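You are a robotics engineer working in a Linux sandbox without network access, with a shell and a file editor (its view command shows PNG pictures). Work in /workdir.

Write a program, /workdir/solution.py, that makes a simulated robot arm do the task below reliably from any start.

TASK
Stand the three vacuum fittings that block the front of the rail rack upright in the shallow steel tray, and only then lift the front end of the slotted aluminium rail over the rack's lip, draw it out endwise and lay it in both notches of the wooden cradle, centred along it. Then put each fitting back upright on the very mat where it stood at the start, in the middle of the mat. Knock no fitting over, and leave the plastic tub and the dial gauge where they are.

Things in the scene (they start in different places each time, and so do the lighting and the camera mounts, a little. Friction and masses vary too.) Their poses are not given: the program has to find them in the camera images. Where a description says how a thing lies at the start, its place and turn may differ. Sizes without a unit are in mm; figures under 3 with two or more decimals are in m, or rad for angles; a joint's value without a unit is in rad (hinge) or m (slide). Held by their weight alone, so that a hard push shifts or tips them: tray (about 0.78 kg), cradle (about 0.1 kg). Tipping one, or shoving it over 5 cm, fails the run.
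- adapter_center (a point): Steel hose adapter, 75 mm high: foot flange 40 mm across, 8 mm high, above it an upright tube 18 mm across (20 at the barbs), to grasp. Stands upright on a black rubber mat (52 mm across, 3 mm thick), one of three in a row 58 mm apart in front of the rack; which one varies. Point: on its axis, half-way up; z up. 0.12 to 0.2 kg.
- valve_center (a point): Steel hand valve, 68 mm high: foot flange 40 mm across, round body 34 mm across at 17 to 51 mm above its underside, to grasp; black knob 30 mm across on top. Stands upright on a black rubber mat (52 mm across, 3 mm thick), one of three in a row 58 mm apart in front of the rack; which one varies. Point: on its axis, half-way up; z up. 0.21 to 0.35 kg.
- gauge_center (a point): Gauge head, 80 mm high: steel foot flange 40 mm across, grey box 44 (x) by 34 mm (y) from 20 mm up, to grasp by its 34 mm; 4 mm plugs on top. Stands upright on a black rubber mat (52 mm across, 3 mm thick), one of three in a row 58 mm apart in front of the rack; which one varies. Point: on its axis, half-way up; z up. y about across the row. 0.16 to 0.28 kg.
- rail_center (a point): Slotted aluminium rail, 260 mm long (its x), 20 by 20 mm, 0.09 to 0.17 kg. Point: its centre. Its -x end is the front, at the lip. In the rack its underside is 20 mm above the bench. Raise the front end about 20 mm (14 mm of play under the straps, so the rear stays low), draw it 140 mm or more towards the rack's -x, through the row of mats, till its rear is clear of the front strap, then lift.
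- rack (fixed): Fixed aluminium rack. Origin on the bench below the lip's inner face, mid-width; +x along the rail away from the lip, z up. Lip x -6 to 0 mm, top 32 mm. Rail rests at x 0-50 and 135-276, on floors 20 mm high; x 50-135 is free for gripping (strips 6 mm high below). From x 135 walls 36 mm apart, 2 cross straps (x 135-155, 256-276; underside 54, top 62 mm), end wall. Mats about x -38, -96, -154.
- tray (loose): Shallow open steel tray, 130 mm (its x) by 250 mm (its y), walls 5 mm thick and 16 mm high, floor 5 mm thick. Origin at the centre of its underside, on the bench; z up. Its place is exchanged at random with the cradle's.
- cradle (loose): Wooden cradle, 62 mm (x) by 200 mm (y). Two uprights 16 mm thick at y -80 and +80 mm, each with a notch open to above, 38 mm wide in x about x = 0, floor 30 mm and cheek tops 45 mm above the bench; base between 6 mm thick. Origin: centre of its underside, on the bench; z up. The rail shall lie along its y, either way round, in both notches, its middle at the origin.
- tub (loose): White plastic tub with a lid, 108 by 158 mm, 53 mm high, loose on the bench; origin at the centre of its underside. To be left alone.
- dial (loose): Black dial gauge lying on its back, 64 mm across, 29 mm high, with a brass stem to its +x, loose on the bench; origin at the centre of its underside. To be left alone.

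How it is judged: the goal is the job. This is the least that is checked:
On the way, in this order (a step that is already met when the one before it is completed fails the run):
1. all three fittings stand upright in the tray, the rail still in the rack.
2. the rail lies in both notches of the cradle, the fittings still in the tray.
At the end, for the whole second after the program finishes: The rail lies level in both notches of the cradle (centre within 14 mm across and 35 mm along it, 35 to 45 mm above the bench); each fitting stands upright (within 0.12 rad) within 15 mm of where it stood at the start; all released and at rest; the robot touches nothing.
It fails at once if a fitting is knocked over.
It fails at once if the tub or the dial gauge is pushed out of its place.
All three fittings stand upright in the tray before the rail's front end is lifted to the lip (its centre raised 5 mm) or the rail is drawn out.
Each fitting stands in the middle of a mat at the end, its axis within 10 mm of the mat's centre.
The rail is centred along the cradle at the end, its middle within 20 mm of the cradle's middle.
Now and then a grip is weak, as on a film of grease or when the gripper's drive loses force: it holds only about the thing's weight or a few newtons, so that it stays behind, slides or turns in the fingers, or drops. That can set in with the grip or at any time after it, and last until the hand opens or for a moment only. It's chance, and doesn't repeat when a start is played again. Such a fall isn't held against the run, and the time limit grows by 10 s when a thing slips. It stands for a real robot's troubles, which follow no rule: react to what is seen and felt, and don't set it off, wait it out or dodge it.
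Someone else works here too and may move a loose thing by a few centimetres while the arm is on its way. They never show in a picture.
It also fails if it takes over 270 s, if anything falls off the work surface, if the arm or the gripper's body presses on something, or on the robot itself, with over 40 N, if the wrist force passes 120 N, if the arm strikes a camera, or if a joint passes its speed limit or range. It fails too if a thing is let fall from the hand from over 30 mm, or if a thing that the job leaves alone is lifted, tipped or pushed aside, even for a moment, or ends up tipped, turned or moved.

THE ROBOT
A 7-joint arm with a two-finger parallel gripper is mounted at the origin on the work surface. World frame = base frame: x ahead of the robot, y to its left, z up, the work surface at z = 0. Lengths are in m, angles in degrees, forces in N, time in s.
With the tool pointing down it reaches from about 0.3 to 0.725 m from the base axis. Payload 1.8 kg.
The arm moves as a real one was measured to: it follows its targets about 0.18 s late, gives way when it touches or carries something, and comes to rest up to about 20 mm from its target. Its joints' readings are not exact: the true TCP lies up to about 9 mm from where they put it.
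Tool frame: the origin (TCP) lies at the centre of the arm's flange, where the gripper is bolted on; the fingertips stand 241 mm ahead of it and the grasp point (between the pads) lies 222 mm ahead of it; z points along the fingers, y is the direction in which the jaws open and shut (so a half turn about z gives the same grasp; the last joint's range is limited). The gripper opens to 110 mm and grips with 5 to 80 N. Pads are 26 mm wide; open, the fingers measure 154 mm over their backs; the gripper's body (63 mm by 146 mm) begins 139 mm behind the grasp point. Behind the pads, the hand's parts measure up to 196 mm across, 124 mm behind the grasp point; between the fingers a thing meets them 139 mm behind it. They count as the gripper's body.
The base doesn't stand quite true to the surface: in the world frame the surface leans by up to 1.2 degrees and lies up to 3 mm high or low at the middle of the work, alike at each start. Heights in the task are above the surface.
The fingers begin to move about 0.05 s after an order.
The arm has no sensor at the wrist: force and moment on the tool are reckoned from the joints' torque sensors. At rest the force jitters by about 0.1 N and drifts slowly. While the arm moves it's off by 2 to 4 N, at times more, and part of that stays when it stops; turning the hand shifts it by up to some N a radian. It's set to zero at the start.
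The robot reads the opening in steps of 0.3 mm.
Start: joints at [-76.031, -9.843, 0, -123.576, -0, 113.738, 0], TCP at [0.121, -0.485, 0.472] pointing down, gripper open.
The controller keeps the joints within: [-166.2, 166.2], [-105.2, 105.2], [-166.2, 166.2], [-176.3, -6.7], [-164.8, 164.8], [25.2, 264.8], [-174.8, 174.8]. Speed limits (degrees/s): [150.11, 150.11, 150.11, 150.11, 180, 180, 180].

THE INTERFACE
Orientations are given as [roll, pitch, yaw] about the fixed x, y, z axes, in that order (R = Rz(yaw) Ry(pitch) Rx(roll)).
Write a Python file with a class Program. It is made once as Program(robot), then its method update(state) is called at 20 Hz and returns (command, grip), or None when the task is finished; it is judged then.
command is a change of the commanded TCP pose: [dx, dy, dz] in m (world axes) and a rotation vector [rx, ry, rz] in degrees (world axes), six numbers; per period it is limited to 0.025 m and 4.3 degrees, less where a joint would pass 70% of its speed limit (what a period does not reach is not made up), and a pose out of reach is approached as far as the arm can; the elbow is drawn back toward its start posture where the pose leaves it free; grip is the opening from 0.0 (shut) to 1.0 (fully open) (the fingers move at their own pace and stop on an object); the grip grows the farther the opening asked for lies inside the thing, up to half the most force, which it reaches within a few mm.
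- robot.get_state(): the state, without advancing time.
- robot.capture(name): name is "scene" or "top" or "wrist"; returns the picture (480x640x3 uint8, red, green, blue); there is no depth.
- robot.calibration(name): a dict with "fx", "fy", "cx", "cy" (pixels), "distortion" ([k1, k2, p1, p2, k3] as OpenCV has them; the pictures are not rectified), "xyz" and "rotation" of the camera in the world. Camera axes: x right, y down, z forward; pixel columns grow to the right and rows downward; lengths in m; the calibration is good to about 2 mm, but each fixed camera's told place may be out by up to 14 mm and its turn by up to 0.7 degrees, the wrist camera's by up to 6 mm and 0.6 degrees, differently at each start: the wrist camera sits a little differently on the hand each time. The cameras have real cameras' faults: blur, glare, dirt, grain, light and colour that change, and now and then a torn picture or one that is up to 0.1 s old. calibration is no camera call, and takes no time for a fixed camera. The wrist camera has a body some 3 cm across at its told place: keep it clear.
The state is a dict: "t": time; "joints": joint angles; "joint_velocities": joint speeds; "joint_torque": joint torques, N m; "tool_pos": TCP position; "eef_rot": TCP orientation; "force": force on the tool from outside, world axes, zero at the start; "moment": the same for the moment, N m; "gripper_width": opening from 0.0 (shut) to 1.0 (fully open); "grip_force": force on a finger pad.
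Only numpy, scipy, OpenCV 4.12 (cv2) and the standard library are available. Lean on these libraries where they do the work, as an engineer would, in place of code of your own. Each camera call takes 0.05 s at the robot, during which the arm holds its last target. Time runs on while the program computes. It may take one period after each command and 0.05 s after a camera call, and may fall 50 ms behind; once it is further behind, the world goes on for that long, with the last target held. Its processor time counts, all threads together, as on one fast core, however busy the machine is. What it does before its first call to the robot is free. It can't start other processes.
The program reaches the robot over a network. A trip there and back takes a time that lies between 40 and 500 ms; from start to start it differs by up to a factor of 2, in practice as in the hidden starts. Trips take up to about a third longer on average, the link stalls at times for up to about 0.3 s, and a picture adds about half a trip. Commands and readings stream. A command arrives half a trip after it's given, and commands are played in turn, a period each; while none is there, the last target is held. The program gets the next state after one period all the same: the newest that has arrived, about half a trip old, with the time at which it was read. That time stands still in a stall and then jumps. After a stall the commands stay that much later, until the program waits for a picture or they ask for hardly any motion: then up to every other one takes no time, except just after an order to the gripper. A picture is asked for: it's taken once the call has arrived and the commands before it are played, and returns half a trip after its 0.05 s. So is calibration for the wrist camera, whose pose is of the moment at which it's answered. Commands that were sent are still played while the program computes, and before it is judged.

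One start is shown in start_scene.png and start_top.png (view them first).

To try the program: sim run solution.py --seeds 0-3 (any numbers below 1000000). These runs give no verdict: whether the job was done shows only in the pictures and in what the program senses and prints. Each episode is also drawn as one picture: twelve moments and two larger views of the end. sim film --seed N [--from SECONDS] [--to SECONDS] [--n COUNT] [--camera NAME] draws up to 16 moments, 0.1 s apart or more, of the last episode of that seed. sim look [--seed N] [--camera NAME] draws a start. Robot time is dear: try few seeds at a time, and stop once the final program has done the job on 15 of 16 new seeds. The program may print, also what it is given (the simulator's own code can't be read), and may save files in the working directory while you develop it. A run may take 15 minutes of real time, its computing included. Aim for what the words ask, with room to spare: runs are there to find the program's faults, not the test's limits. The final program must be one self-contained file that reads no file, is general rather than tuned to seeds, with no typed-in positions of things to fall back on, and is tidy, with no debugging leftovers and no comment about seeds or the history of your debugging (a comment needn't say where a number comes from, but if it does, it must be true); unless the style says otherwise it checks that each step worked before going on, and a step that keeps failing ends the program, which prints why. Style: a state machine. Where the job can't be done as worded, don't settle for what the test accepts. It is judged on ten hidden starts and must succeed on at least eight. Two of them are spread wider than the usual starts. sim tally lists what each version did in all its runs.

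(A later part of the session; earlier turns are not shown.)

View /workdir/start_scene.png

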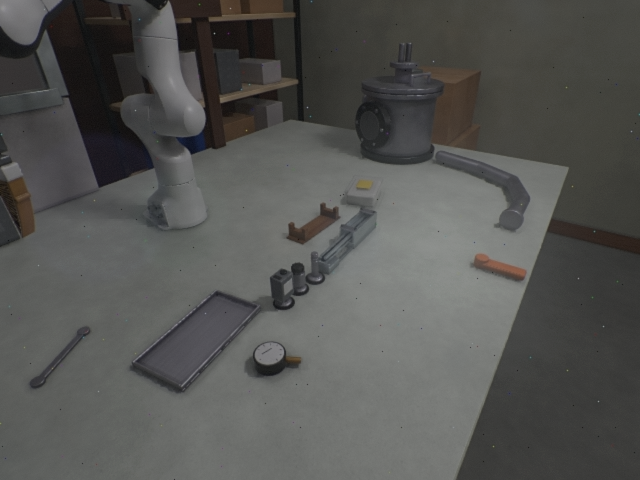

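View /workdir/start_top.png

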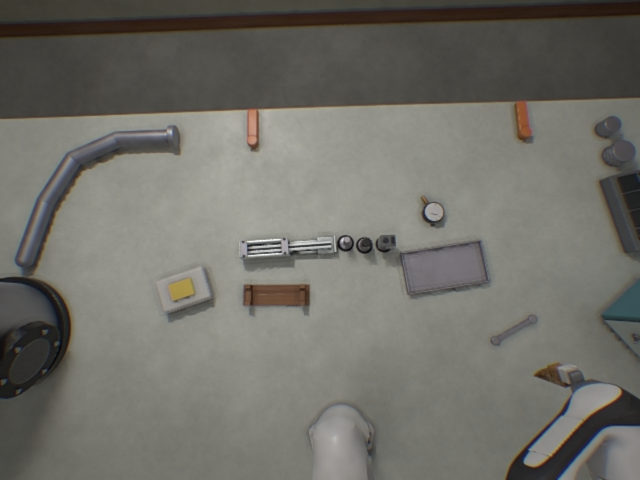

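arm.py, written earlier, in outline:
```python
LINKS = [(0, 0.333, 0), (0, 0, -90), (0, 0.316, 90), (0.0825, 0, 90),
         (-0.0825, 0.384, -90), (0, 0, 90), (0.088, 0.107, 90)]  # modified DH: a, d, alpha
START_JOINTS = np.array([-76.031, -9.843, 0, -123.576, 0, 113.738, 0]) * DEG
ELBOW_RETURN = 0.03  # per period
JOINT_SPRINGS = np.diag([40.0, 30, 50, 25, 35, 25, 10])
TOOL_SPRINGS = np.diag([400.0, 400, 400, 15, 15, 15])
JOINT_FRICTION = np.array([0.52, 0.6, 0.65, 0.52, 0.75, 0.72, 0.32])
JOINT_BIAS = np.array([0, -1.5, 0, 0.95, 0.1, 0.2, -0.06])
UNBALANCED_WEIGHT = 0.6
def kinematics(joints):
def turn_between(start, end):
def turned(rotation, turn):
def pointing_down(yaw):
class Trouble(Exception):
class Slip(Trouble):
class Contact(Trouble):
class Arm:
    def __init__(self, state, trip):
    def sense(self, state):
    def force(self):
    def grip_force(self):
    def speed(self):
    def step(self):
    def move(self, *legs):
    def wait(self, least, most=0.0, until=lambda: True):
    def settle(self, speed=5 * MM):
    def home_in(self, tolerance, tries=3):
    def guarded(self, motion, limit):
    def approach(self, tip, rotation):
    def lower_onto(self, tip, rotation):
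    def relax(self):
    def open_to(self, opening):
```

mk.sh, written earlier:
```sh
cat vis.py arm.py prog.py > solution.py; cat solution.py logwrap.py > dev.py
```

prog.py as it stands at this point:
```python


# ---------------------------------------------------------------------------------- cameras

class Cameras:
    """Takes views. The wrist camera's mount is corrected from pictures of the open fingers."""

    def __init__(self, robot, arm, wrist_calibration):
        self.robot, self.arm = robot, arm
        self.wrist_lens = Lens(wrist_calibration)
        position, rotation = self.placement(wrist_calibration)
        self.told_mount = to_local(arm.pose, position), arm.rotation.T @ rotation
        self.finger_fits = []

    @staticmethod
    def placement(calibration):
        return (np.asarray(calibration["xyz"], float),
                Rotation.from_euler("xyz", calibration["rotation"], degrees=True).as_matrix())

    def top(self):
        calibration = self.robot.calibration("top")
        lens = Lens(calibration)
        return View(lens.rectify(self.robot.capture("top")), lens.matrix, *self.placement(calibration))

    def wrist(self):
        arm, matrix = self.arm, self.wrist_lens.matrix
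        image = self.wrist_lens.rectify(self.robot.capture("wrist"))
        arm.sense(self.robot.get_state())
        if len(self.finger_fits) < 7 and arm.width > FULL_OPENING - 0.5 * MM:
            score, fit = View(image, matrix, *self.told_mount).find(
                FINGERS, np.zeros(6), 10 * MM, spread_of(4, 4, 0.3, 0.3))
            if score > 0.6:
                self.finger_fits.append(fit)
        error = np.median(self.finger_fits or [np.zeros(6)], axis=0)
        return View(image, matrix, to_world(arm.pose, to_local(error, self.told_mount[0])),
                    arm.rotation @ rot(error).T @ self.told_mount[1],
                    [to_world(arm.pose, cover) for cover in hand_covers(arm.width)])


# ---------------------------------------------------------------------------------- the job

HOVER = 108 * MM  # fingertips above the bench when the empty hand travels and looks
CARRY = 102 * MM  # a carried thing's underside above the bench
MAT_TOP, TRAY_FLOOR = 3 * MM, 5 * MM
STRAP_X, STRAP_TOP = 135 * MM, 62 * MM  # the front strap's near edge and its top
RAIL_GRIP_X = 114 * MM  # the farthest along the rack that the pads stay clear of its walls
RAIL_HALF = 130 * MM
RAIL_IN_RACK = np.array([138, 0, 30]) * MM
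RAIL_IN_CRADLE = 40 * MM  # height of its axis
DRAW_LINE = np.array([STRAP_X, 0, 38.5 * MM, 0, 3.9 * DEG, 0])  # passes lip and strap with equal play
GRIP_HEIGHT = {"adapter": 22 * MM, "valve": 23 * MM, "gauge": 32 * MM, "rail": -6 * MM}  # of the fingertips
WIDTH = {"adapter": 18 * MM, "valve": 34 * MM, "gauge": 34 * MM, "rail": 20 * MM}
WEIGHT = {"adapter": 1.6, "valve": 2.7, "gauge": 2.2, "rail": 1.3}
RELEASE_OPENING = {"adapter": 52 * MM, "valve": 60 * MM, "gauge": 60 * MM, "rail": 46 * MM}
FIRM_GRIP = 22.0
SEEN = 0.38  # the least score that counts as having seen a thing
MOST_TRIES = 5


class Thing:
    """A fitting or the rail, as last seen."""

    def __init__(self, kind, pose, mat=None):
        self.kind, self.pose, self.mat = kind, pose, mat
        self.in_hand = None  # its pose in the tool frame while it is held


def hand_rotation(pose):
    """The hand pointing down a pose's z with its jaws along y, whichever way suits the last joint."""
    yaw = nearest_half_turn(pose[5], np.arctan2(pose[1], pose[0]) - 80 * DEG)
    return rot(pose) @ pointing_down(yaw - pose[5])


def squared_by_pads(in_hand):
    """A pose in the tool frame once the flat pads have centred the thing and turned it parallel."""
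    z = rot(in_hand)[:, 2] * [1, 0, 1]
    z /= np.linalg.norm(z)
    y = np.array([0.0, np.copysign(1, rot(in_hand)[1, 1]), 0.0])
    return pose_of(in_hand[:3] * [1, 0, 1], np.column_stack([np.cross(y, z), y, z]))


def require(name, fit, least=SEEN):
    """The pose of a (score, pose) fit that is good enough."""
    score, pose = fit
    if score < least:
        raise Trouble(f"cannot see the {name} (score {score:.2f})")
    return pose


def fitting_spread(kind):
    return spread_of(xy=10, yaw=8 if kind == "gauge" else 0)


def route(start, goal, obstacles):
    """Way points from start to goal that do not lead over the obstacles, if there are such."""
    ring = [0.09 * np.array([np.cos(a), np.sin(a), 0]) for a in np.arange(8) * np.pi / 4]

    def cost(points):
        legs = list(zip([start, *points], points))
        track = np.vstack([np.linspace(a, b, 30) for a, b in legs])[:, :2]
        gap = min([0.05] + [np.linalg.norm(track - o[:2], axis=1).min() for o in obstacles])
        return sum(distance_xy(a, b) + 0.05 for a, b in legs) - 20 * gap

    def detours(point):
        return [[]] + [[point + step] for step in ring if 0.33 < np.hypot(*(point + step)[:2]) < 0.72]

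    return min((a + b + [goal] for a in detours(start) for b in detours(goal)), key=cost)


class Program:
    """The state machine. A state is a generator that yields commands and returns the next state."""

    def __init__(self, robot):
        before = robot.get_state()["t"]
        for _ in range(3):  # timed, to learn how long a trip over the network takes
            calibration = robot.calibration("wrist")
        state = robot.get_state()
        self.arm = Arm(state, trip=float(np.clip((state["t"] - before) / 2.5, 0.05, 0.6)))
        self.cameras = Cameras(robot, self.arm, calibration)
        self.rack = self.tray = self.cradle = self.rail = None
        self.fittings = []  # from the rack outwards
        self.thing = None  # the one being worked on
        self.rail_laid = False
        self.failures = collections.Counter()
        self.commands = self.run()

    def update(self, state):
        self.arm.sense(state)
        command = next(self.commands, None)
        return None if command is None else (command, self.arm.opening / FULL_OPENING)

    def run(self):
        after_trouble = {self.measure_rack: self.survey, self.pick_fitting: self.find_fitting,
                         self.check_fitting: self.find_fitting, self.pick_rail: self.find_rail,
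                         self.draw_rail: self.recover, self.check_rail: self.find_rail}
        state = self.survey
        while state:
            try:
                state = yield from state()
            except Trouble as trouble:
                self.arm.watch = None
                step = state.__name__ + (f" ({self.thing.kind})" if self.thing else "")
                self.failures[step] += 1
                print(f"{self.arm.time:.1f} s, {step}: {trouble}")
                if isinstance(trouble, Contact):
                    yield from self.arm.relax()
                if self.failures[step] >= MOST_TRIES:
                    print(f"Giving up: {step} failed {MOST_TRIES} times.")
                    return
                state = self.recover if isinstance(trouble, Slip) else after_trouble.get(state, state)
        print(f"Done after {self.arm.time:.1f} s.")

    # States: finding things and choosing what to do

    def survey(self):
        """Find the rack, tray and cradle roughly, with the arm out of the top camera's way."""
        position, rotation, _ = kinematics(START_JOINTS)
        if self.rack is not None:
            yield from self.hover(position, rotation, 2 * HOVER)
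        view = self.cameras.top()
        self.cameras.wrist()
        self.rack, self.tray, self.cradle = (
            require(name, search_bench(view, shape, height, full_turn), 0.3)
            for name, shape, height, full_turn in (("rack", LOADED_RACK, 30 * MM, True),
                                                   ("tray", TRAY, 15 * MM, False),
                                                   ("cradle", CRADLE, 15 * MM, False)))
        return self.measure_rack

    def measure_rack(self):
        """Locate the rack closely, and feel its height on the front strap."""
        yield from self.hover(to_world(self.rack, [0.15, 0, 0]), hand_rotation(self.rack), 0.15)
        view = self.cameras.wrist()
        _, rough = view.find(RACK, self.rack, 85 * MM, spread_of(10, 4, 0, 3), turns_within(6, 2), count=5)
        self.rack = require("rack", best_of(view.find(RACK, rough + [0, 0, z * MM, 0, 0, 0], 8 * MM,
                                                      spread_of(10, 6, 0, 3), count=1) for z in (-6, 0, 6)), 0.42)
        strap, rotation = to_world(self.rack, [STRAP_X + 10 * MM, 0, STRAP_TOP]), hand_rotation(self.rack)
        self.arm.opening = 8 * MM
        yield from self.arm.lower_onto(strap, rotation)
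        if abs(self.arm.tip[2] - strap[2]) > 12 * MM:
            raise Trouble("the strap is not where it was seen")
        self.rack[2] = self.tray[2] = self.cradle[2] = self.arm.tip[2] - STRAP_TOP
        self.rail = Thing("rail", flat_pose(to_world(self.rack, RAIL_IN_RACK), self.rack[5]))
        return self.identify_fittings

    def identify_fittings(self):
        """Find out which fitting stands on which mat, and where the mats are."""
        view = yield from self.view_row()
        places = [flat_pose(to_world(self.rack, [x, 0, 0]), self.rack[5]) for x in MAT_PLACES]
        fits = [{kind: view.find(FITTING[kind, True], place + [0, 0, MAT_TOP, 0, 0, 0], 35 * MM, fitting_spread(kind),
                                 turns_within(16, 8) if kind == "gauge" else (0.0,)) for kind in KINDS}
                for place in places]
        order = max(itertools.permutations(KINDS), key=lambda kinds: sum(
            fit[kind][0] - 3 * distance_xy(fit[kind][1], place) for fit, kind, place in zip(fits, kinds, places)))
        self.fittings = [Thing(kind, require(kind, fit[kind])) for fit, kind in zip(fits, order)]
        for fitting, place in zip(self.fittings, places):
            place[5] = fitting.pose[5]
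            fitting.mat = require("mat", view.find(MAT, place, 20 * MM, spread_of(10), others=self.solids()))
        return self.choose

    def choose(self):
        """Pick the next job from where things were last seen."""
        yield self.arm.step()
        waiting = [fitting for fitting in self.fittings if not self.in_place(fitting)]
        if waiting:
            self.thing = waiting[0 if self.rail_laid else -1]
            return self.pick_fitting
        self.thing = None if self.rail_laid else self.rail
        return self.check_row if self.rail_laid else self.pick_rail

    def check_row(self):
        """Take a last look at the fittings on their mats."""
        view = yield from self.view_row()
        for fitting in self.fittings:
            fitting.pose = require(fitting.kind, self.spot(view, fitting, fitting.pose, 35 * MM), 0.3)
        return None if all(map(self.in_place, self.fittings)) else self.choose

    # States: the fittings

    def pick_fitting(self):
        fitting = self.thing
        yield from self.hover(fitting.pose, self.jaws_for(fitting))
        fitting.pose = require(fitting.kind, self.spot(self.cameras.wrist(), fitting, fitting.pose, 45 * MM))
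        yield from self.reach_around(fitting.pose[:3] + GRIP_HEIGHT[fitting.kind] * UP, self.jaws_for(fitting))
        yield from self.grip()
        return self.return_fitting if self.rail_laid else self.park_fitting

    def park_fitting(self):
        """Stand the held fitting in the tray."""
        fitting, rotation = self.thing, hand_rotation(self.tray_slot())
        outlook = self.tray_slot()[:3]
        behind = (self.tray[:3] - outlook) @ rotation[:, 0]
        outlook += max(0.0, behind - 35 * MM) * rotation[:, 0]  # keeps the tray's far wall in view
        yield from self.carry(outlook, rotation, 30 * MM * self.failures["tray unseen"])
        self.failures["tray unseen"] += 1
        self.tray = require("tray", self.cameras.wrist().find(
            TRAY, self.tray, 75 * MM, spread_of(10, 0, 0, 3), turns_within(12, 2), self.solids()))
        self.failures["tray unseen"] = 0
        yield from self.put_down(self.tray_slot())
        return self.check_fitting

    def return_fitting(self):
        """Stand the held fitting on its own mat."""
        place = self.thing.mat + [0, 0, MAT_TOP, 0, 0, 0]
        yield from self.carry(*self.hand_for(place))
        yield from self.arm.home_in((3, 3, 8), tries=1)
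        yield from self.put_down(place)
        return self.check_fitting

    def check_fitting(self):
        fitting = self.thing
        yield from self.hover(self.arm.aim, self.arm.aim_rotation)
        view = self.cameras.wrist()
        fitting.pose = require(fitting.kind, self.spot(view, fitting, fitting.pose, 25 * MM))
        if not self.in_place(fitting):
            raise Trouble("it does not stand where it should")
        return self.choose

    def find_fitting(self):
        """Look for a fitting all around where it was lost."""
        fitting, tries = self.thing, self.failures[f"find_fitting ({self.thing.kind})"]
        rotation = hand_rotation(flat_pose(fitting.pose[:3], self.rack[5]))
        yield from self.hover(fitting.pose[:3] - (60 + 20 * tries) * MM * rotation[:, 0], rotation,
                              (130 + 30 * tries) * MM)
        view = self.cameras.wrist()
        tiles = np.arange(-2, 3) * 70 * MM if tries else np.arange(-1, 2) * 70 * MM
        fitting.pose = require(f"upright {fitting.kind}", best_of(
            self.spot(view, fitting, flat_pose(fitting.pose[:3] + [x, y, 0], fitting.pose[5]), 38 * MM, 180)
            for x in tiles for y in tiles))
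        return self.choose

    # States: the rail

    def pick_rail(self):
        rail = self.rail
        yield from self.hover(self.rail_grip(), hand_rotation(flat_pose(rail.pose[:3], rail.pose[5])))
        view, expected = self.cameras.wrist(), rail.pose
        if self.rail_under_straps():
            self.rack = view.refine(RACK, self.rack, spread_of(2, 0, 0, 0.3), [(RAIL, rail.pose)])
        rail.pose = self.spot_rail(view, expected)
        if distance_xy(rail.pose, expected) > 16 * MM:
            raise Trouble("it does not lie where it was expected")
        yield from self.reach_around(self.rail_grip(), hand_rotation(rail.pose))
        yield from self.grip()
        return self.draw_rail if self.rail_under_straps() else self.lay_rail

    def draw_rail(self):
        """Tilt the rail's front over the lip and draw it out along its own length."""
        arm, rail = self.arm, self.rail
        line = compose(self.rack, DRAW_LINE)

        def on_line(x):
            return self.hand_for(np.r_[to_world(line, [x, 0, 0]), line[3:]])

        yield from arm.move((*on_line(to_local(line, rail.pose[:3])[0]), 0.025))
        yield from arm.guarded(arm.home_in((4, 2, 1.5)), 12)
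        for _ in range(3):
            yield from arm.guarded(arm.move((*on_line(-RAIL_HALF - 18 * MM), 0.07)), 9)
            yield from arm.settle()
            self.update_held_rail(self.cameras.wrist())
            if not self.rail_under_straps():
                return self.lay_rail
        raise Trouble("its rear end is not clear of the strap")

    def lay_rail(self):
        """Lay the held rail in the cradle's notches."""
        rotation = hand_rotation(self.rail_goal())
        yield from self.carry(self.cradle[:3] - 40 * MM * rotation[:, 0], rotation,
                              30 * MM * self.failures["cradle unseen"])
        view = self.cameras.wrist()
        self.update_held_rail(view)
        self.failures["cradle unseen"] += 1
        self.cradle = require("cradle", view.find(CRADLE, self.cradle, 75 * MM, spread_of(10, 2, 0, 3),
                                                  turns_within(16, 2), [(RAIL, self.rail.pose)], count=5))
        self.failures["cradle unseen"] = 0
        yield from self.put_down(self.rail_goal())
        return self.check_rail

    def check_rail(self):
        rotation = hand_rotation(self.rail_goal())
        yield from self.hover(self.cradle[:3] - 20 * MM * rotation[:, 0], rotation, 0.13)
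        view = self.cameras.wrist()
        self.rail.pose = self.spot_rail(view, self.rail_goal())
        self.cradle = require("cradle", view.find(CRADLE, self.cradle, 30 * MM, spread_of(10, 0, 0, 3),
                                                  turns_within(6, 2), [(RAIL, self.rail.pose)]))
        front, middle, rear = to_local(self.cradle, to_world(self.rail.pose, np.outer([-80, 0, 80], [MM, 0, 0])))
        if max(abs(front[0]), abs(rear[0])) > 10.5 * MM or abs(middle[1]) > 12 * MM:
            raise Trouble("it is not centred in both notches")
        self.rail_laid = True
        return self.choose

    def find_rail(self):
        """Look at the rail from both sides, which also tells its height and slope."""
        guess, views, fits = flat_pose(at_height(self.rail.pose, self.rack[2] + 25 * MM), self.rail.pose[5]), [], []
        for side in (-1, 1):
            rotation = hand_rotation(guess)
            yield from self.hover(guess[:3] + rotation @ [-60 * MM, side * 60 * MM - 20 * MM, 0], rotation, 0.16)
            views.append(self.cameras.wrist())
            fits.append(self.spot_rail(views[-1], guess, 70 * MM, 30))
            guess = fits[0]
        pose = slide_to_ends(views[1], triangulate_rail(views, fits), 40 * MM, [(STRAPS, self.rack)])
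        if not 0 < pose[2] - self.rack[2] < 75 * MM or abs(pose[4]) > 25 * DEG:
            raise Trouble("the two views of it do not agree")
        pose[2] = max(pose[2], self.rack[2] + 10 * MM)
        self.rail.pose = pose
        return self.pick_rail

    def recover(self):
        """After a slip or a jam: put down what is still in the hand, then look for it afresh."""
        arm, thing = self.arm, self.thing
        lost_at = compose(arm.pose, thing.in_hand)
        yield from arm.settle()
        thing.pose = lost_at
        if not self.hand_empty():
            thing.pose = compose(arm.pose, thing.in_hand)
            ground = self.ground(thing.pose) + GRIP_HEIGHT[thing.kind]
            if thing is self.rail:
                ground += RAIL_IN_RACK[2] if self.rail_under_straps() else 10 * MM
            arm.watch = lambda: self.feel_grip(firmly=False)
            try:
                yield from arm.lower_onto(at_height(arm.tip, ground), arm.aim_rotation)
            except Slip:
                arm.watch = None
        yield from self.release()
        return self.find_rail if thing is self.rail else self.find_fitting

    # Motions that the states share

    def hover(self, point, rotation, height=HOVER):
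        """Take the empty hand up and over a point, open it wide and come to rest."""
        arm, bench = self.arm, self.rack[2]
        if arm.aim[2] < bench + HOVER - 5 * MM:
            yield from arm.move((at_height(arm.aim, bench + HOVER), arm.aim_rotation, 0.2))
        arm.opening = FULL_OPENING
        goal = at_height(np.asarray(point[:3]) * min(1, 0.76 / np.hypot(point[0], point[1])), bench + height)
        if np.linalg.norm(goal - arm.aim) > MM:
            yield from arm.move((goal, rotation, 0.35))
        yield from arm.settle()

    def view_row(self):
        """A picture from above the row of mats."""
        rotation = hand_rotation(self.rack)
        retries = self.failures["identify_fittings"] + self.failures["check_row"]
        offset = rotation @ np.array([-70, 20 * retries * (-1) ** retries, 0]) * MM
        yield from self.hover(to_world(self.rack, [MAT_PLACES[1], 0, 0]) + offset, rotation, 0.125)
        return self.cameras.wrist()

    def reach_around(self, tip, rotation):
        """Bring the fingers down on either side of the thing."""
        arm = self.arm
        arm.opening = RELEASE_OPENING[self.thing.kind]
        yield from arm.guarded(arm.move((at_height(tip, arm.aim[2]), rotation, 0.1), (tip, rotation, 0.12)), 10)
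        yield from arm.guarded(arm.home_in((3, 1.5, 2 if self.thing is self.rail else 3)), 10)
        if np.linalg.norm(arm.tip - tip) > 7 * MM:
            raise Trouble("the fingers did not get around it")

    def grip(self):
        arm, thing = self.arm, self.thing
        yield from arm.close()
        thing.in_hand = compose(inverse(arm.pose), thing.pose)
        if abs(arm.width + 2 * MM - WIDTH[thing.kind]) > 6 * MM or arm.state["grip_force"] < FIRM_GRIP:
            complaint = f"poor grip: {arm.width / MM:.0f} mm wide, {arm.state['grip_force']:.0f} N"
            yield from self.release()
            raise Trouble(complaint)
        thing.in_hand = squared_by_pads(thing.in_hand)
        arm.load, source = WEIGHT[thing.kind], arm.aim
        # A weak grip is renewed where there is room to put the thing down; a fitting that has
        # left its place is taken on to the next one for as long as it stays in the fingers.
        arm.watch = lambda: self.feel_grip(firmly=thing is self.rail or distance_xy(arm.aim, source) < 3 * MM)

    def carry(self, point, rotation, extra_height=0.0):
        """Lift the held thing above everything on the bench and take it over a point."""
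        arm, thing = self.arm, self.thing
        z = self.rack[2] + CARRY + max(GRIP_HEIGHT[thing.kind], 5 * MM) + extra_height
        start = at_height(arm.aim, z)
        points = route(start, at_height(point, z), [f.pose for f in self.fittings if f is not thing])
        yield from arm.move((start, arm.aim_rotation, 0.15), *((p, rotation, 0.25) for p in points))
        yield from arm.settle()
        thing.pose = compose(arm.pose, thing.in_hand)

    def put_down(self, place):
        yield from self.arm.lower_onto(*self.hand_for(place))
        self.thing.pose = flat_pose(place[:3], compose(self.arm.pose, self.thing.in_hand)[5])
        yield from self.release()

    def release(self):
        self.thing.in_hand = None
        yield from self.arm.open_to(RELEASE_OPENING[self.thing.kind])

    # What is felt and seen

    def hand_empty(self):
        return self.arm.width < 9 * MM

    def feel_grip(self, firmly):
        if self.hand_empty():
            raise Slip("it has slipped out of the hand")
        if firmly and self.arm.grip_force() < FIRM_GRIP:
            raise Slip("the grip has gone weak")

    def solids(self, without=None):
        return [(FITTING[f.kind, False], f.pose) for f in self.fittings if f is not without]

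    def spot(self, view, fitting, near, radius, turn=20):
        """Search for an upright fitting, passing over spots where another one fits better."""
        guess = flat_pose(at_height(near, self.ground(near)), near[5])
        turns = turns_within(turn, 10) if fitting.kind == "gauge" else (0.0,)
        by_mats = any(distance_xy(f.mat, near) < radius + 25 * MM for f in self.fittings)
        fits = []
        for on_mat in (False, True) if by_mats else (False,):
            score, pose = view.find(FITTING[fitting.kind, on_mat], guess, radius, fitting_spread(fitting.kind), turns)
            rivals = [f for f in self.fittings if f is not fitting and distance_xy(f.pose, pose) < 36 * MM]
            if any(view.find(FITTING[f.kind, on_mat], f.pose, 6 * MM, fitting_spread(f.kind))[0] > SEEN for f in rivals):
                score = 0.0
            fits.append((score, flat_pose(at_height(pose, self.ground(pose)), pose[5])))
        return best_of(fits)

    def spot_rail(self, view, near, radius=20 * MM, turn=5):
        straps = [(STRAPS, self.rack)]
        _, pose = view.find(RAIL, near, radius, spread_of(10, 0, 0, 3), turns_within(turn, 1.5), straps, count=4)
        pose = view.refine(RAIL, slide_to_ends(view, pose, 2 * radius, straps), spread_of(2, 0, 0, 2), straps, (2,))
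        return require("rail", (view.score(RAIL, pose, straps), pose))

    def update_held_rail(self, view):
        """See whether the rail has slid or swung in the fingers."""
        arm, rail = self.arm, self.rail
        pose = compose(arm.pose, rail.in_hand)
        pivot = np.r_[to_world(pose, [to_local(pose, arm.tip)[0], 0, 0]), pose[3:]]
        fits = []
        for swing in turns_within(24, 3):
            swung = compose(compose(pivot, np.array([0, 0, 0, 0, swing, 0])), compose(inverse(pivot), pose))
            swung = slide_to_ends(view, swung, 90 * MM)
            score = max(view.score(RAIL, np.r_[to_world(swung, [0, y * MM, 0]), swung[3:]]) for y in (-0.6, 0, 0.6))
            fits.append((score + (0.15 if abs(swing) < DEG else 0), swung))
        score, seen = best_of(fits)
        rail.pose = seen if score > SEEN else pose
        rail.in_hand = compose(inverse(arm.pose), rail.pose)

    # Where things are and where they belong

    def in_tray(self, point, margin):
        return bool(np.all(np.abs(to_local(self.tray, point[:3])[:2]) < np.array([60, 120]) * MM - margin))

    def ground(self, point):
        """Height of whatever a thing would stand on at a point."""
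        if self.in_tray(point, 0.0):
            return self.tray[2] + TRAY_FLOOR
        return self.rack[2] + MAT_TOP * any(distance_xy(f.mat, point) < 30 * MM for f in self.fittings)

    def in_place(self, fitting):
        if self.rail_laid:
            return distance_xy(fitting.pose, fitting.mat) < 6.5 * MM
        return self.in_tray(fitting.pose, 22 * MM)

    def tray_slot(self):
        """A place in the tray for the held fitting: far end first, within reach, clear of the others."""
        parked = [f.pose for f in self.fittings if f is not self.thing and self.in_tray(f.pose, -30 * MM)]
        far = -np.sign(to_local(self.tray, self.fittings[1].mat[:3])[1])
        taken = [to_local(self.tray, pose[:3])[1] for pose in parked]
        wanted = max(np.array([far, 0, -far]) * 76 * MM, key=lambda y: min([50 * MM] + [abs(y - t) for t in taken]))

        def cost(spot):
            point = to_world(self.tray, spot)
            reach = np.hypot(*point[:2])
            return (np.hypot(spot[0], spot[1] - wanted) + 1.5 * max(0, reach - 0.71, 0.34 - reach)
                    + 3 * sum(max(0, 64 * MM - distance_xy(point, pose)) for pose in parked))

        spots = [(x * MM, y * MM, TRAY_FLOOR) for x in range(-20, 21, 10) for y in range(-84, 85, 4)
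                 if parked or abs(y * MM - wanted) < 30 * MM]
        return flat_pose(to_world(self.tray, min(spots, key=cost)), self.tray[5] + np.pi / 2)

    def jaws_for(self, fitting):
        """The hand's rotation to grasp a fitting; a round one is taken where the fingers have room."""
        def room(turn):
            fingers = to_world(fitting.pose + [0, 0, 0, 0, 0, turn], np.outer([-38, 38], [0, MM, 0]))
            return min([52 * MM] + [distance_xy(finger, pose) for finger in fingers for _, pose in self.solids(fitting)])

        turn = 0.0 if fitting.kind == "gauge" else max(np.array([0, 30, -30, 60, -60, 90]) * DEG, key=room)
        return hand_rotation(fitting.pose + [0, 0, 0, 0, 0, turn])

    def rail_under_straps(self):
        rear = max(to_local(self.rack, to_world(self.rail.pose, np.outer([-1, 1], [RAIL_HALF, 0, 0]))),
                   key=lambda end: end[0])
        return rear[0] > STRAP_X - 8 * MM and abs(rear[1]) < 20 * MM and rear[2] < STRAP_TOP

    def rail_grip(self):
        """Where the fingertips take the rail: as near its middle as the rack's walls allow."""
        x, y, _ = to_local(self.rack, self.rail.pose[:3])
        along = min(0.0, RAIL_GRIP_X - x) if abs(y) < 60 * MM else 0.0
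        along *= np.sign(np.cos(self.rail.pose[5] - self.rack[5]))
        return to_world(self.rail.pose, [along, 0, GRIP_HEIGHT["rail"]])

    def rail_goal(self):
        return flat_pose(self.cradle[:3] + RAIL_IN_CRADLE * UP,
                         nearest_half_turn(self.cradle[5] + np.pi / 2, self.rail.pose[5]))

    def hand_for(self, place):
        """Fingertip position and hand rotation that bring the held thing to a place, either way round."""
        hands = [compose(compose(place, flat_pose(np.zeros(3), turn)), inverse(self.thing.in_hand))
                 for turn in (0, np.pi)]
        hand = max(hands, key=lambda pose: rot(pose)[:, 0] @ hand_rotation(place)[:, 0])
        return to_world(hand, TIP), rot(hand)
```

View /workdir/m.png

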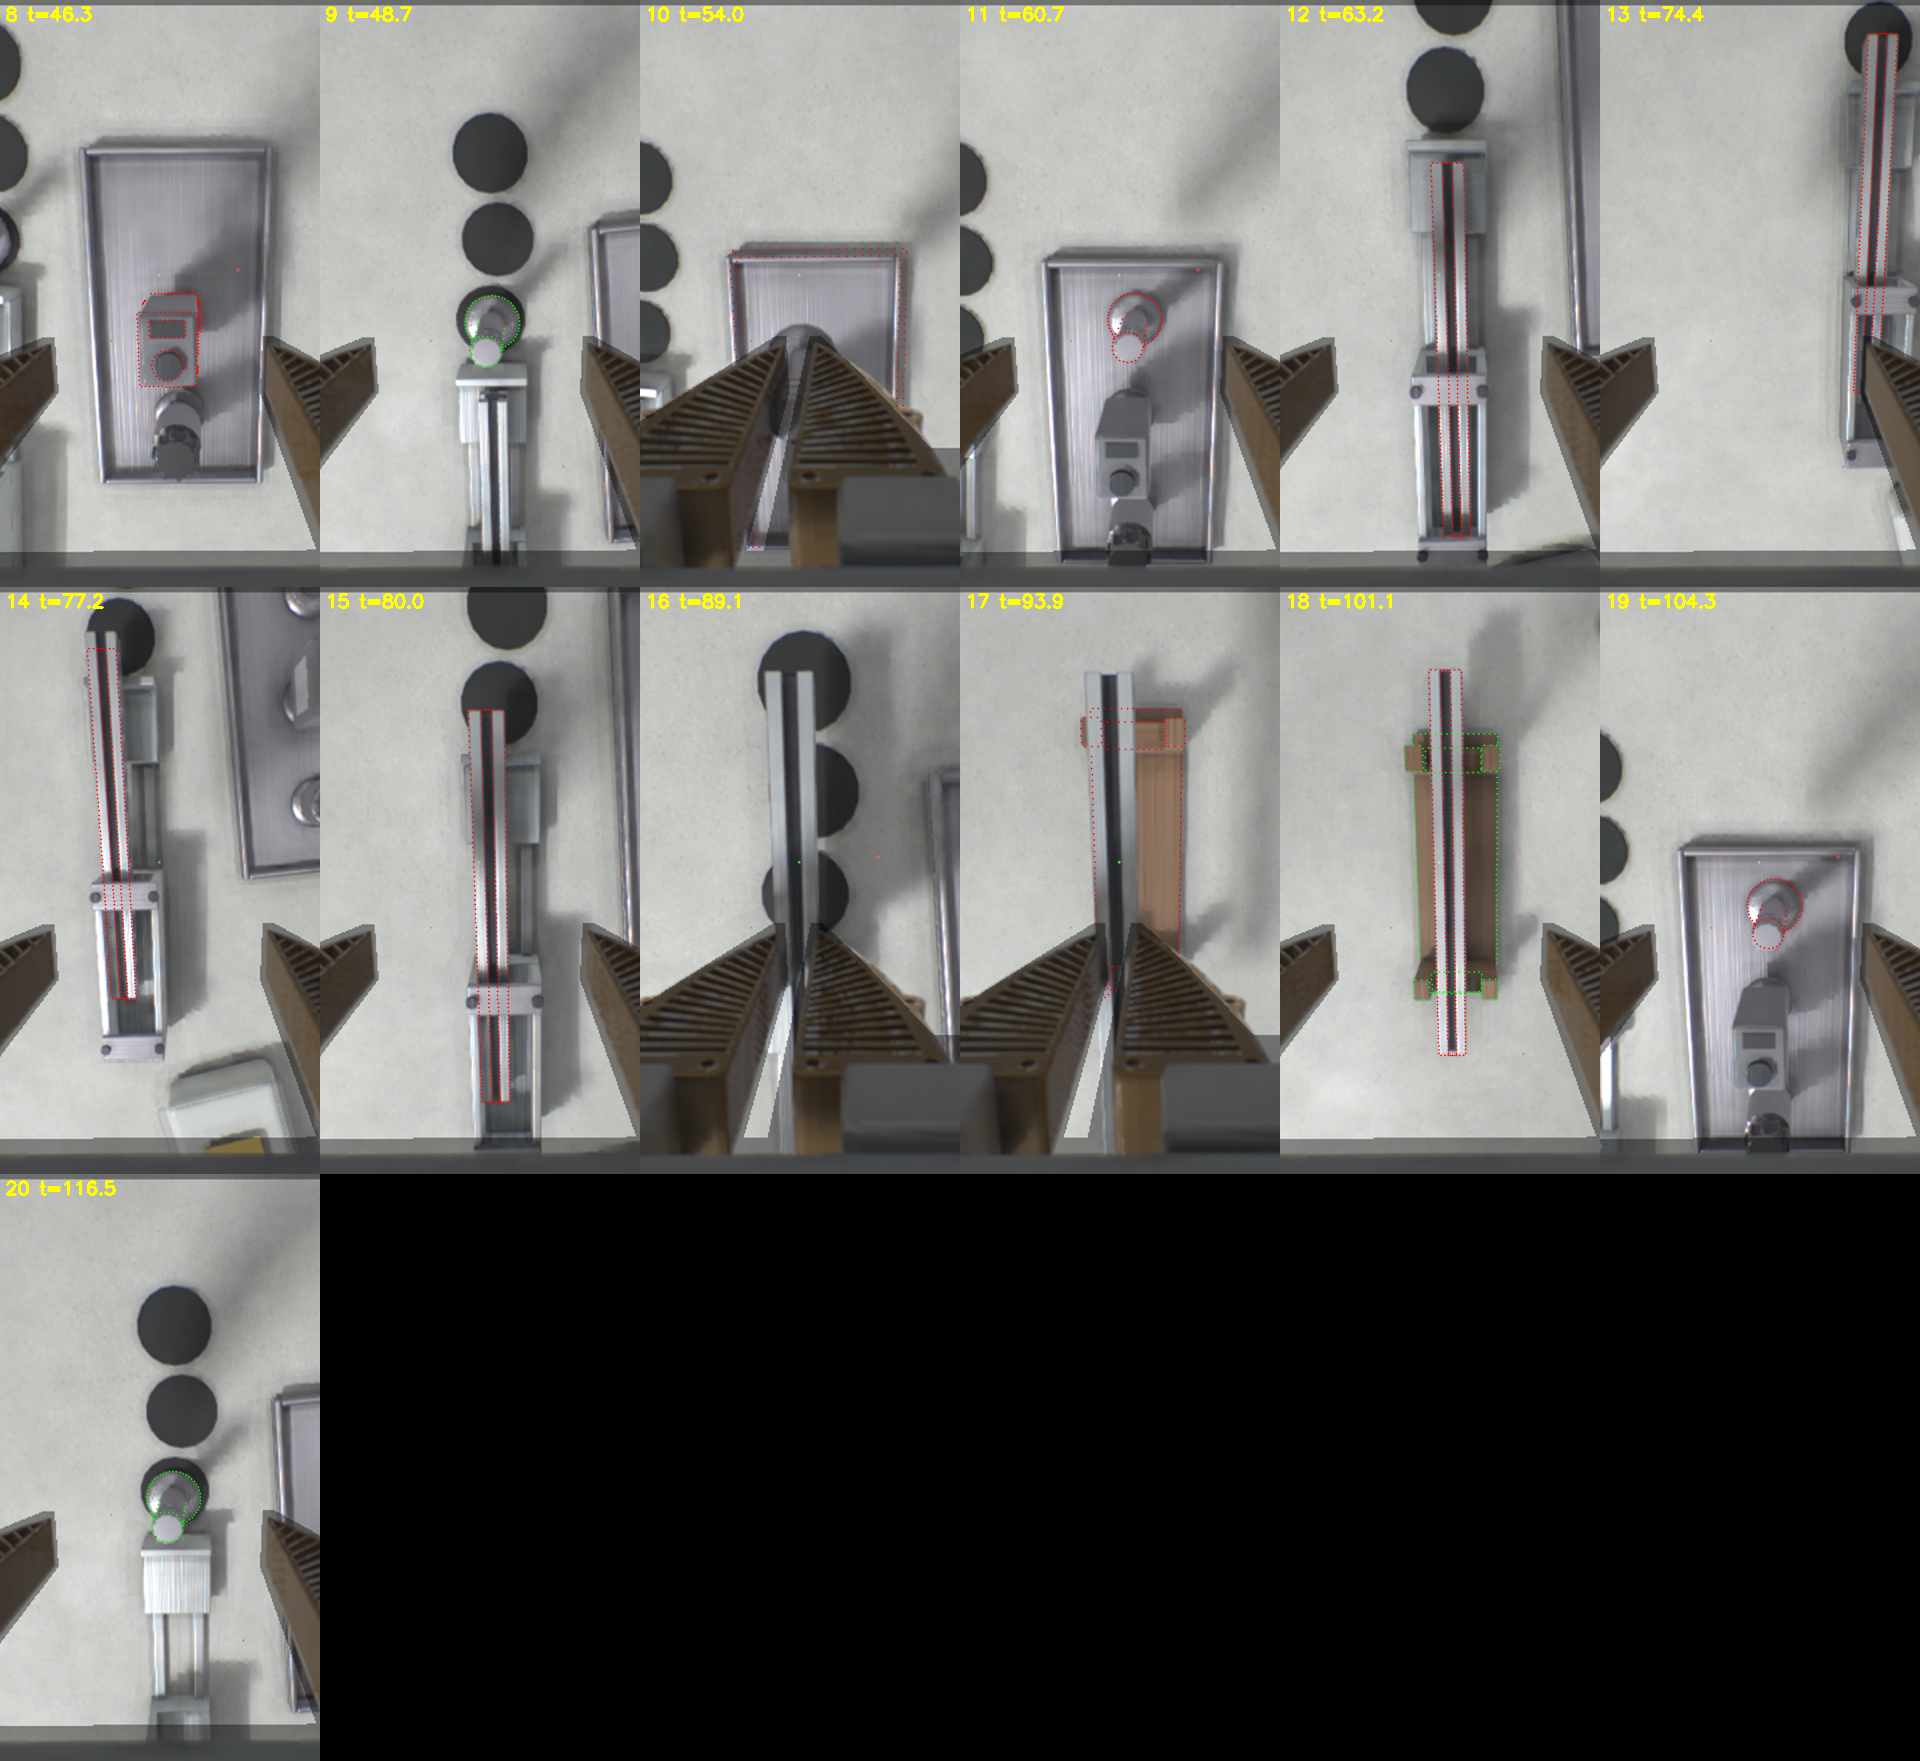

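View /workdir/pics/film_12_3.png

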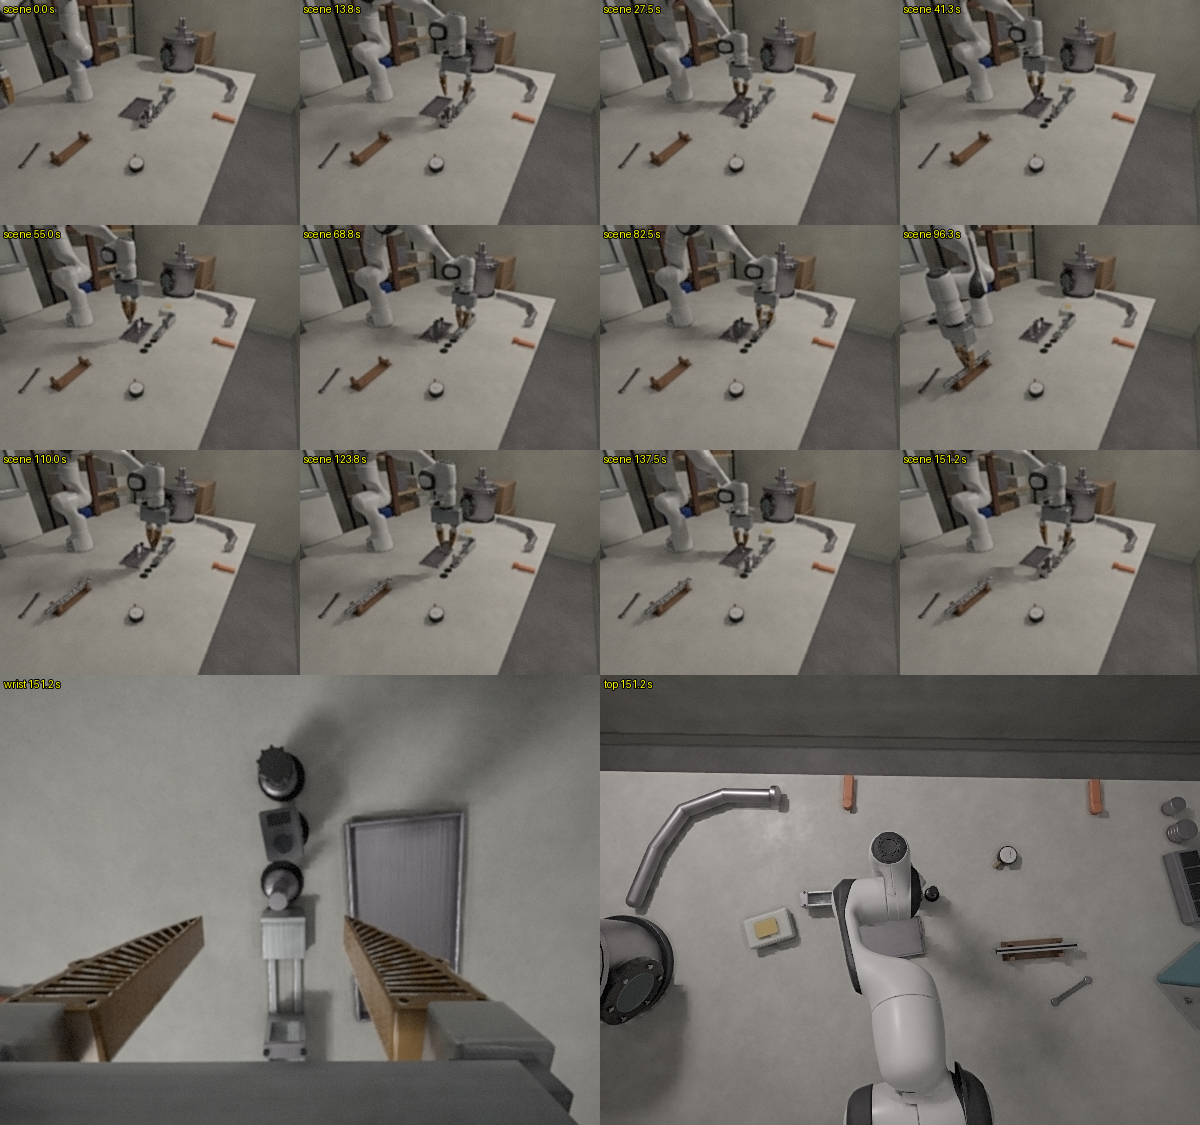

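```bash
cd /workdir; python3 - <<'E'
s=open('prog.py').read()
a=s.index("        yield from arm.move((*on_line(to_local");b=s.index('            self.update_held_rail(self.cameras.wrist())')
s=s[:a]+'''        for _ in range(3):
            start, end = to_local(line, rail.pose[:3])[0], -RAIL_HALF - 20 * MM
            for x in np.linspace(start, end, 2 + int(abs(end - start) / (55 * MM))):
                yield from arm.guarded(arm.move((*on_line(x), 0.025 if x == start else 0.08)), 10)
                yield from arm.guarded(arm.home_in((5, 2.5, 2), tries=2), 10)
'''+s[b:]
s=s.replace('''        self.rail.pose = pose
        return self.pick_rail''','''        self.rail.pose = pose
        if self.rail_under_straps():
            self.rail.pose = self.resting_in_rack(pose)
        return self.pick_rail''')
s=s.replace('''    def rail_grip(self):''','''    def resting_in_rack(self, pose):
        """A rail pose with the height and slope it must have if its rear end rests on the rack's floor."""
        x, y, _ = to_local(self.rack, pose[:3])
        if x + RAIL_HALF < STRAP_X + 5 * MM:
            return pose
        rests = []
        for slope in (0.0, 12 * MM / (x + RAIL_HALF)):  # behind the lip, or on it
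            pitch = slope * np.sign(np.cos(pose[5] - self.rack[5]))
            rests.append(np.r_[to_world(self.rack, [x, y, RAIL_IN_RACK[2] + slope * RAIL_HALF]), 0, pitch, pose[5]])
        if abs(x - RAIL_HALF) > 6 * MM:
            return rests[int(x < RAIL_HALF)]
        return min(rests, key=lambda rest: abs(rest[4] - pose[4]))

    def rail_grip(self):''')
open('prog.py','w').write(s)
s=open('logwrap.py').read()
s=s.replace('''        a = s.arm
''','''        a = s.arm
        w = a.opening == 0 and a.load > 0 and st['grip_force'] < 30
        if w != getattr(s, '_w', False): print(f"GRIP {st['t']:.2f} force {st['grip_force']:.1f} width {a.width*1e3:.1f} z {a.tip[2]*1e3:.0f}")
        s._w = w
''')
open('logwrap.py','w').write(s)
E
cat > go.sh <<'E'
sim run ${2:-dev.py} --seeds $1 > out_$1.txt; python3 sum.py out_$1.txt
E
cat > sum.py <<'E'
import sys,re,numpy as np
for blk in re.split(r'(?m)^(?=seed \d+:)',open(sys.argv[1]).read()):
    S={};T=[];L={};M=[];order=[]
    for l in blk.splitlines():
        w=l.split()
        if l.startswith('       ') and re.match(r'[\d.]+$',w[0]):
            if w[1]=='touch': T.append(float(w[4]));continue
            if w[1] in('upright','lying'): print(l);continue
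            S.setdefault(w[1],[]).append(float(w[2]));L[w[1]]=np.array(w[3:],float)
            if w[1]=='mat':M.append(L['mat'])
            if w[1] in('adapter','valve','gauge') and w[1] not in order: order.append(w[1])
        elif 'printed' not in l and 'drawn,' not in l: print(l.replace('peaks (forces smoothed over 0.04 s; joint_speed as a share of its limit)',''))
    if S:
        print('    minscore',{k:min(v) for k,v in S.items()},'touch',T)
        try: print('    final',[(L[k][:2]-m[:2]).round(1).tolist() for k,m in zip(order,M[-3:])],'rail',(L['rail'][:2]-L['cradle'][:2]).round(1))
        except Exception: pass
E
sh mk.sh; sh go.sh 5-10
```

```text
seed 5: ran (140.35 s, 3.15 s of it while the program computed)
  : {'wrist_N': 9.28, 'joint_speed': 0.32}
    log 87805
       held rail -22.7 0.0 233.9 180.0 0.1 180.0 -> -23.7 -0.0 233.9 -180.0 0.1 -180.0
       held rail -23.7 -0.0 233.9 -180.0 0.1 -180.0 -> -24.7 -0.0 233.9 -180.0 0.1 -180.0
    Done after 138.8 s.
    minscore {'rack': 0.44, 'tray': 0.72, 'cradle': 0.65, 'gauge': 0.61, 'adapter': 0.44, 'valve': 0.58, 'mat': 0.96, 'rail': 0.91} touch [-0.1, -0.4, -0.7, -0.8, -1.3, 0.8, 0.5, 0.3]
    final [[0.2, -1.1], [2.5, 3.2], [1.6, -2.3]] rail [ 2.4 -1.4]
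seed 6: ran (96.48 s, 2.58 s of it while the program computed)
  : {'wrist_N': 8.7, 'joint_speed': 0.3}
    log 45608
    GRIP 70.53 force 23.6 width 17.8 z 36
    70.6 s, draw_rail (rail): the grip has gone weak
    75.5 s, recover (rail): felt no surface where one was expected
    80.3 s, recover (rail): felt no surface where one was expected
    85.1 s, recover (rail): felt no surface where one was expected
    89.9 s, recover (rail): felt no surface where one was expected
    95.0 s, recover (rail): felt no surface where one was expected
    Giving up: recover (rail) failed 5 times.
    minscore {'rack': 0.64, 'tray': 0.66, 'cradle': 0.65, 'adapter': 0.39, 'valve': 0.5, 'gauge': 0.48, 'mat': 0.91, 'rail': 0.87} touch [-0.2, -0.9, -1.0, -1.4]
    final [[-106.4, 162.4], [-117.2, 304.0], [-118.7, 438.1]] rail [ 85.9 440.3]
seed 7: ran (161.17 s, 3.25 s of it while the program computed)
  : {'wrist_N': 8.61, 'joint_speed': 0.41}
    log 58023
       held rail -24.9 0.0 233.9 180.0 0.2 180.0 -> -25.9 -0.0 233.9 -180.0 0.2 180.0
       held rail -25.9 -0.0 233.9 -180.0 0.2 180.0 -> -25.9 -0.0 233.9 -180.0 0.2 180.0
    Done after 159.6 s.
    minscore {'rack': 0.62, 'tray': 0.74, 'cradle': 0.64, 'valve': 0.56, 'gauge': 0.6, 'adapter': 0.55, 'mat': 0.95, 'rail': 0.88} touch [-0.9, -2.1, -2.4, -2.8, -3.6, 2.6, 2.1, 1.5]
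    final [[1.5, 1.8], [1.4, 1.7], [3.1, 2.1]] rail [2.5 1.3]
seed 8: ran (138.57 s, 3.13 s of it while the program computed)
  : {'wrist_N': 10.21, 'joint_speed': 0.3}; upsets: ['tray was moved 16 mm at 8.9 s']
    log 62144
       held rail -22.9 0.0 234.5 180.0 0.1 180.0 -> -25.9 0.0 234.5 180.0 0.1 180.0
       held rail -25.9 0.0 234.5 180.0 0.1 180.0 -> -26.9 0.0 234.5 180.0 0.1 180.0
    Done after 137.0 s.
    minscore {'rack': 0.67, 'tray': 0.71, 'cradle': 0.66, 'adapter': 0.44, 'valve': 0.51, 'gauge': 0.51, 'mat': 0.95, 'rail': 0.89} touch [-0.9, -0.3, -0.7, -1.1, -1.0, 0.8, 0.6, 0.1]
    final [[1.3, -1.5], [1.6, -1.3], [1.8, 0.4]] rail [ 2.3 -0.3]
seed 9: ran (164.32 s, 3.29 s of it while the program computed)
  : {'wrist_N': 6.93, 'joint_speed': 0.31}; upsets: ['tray was moved 22 mm at 24.5 s']
    log 23858
    GRIP 84.38 force 23.4 width 17.8 z 39
       held rail -26.3 0.0 233.6 180.0 0.1 180.0 -> -26.8 -0.0 239.3 180.0 -11.9 -180.0
    GRIP 90.59 force 40.0 width 17.1 z 60
       held rail -26.8 -0.0 239.3 180.0 -11.9 -180.0 -> -27.7 0.0 239.5 180.0 -11.9 -180.0
    Done after 162.7 s.
    minscore {'rack': 0.56, 'tray': 0.61, 'cradle': 0.68, 'adapter': 0.55, 'gauge': 0.55, 'valve': 0.56, 'mat': 0.9, 'rail': 0.89} touch [-0.5, -1.6, -2.0, -1.5, -1.6, 1.4, 2.0, 1.5]
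    final [[-0.2, -3.5], [0.7, -0.9], [1.7, -3.1]] rail [5.1 1.6]
seed 10: ran (151.17 s, 3.08 s of it while the program computed)
  : {'wrist_N': 9.69, 'joint_speed': 0.42}
    log 20035
    GRIP 74.88 force 26.8 width 17.8 z 27
       held rail -22.5 -0.0 233.9 180.0 -0.1 180.0 -> -22.9 0.0 238.8 180.0 -12.1 180.0
    GRIP 84.46 force 40.0 width 17.1 z 54
       held rail -22.9 0.0 238.8 180.0 -12.1 180.0 -> -23.9 0.0 239.0 180.0 -12.1 -180.0
    Done after 149.6 s.
6 run
    minscore {'rack': 0.61, 'tray': 0.75, 'cradle': 0.63, 'gauge': 0.59, 'valve': 0.57, 'adapter': 0.42, 'mat': 0.96, 'rail': 0.89} touch [-0.2, -1.9, -2.4, -2.8, -1.1, 2.6, 2.1, 1.7]
    final [[0.1, -1.5], [1.7, -0.2], [1.8, -1.2]] rail [ 4.1 -1. ]
```

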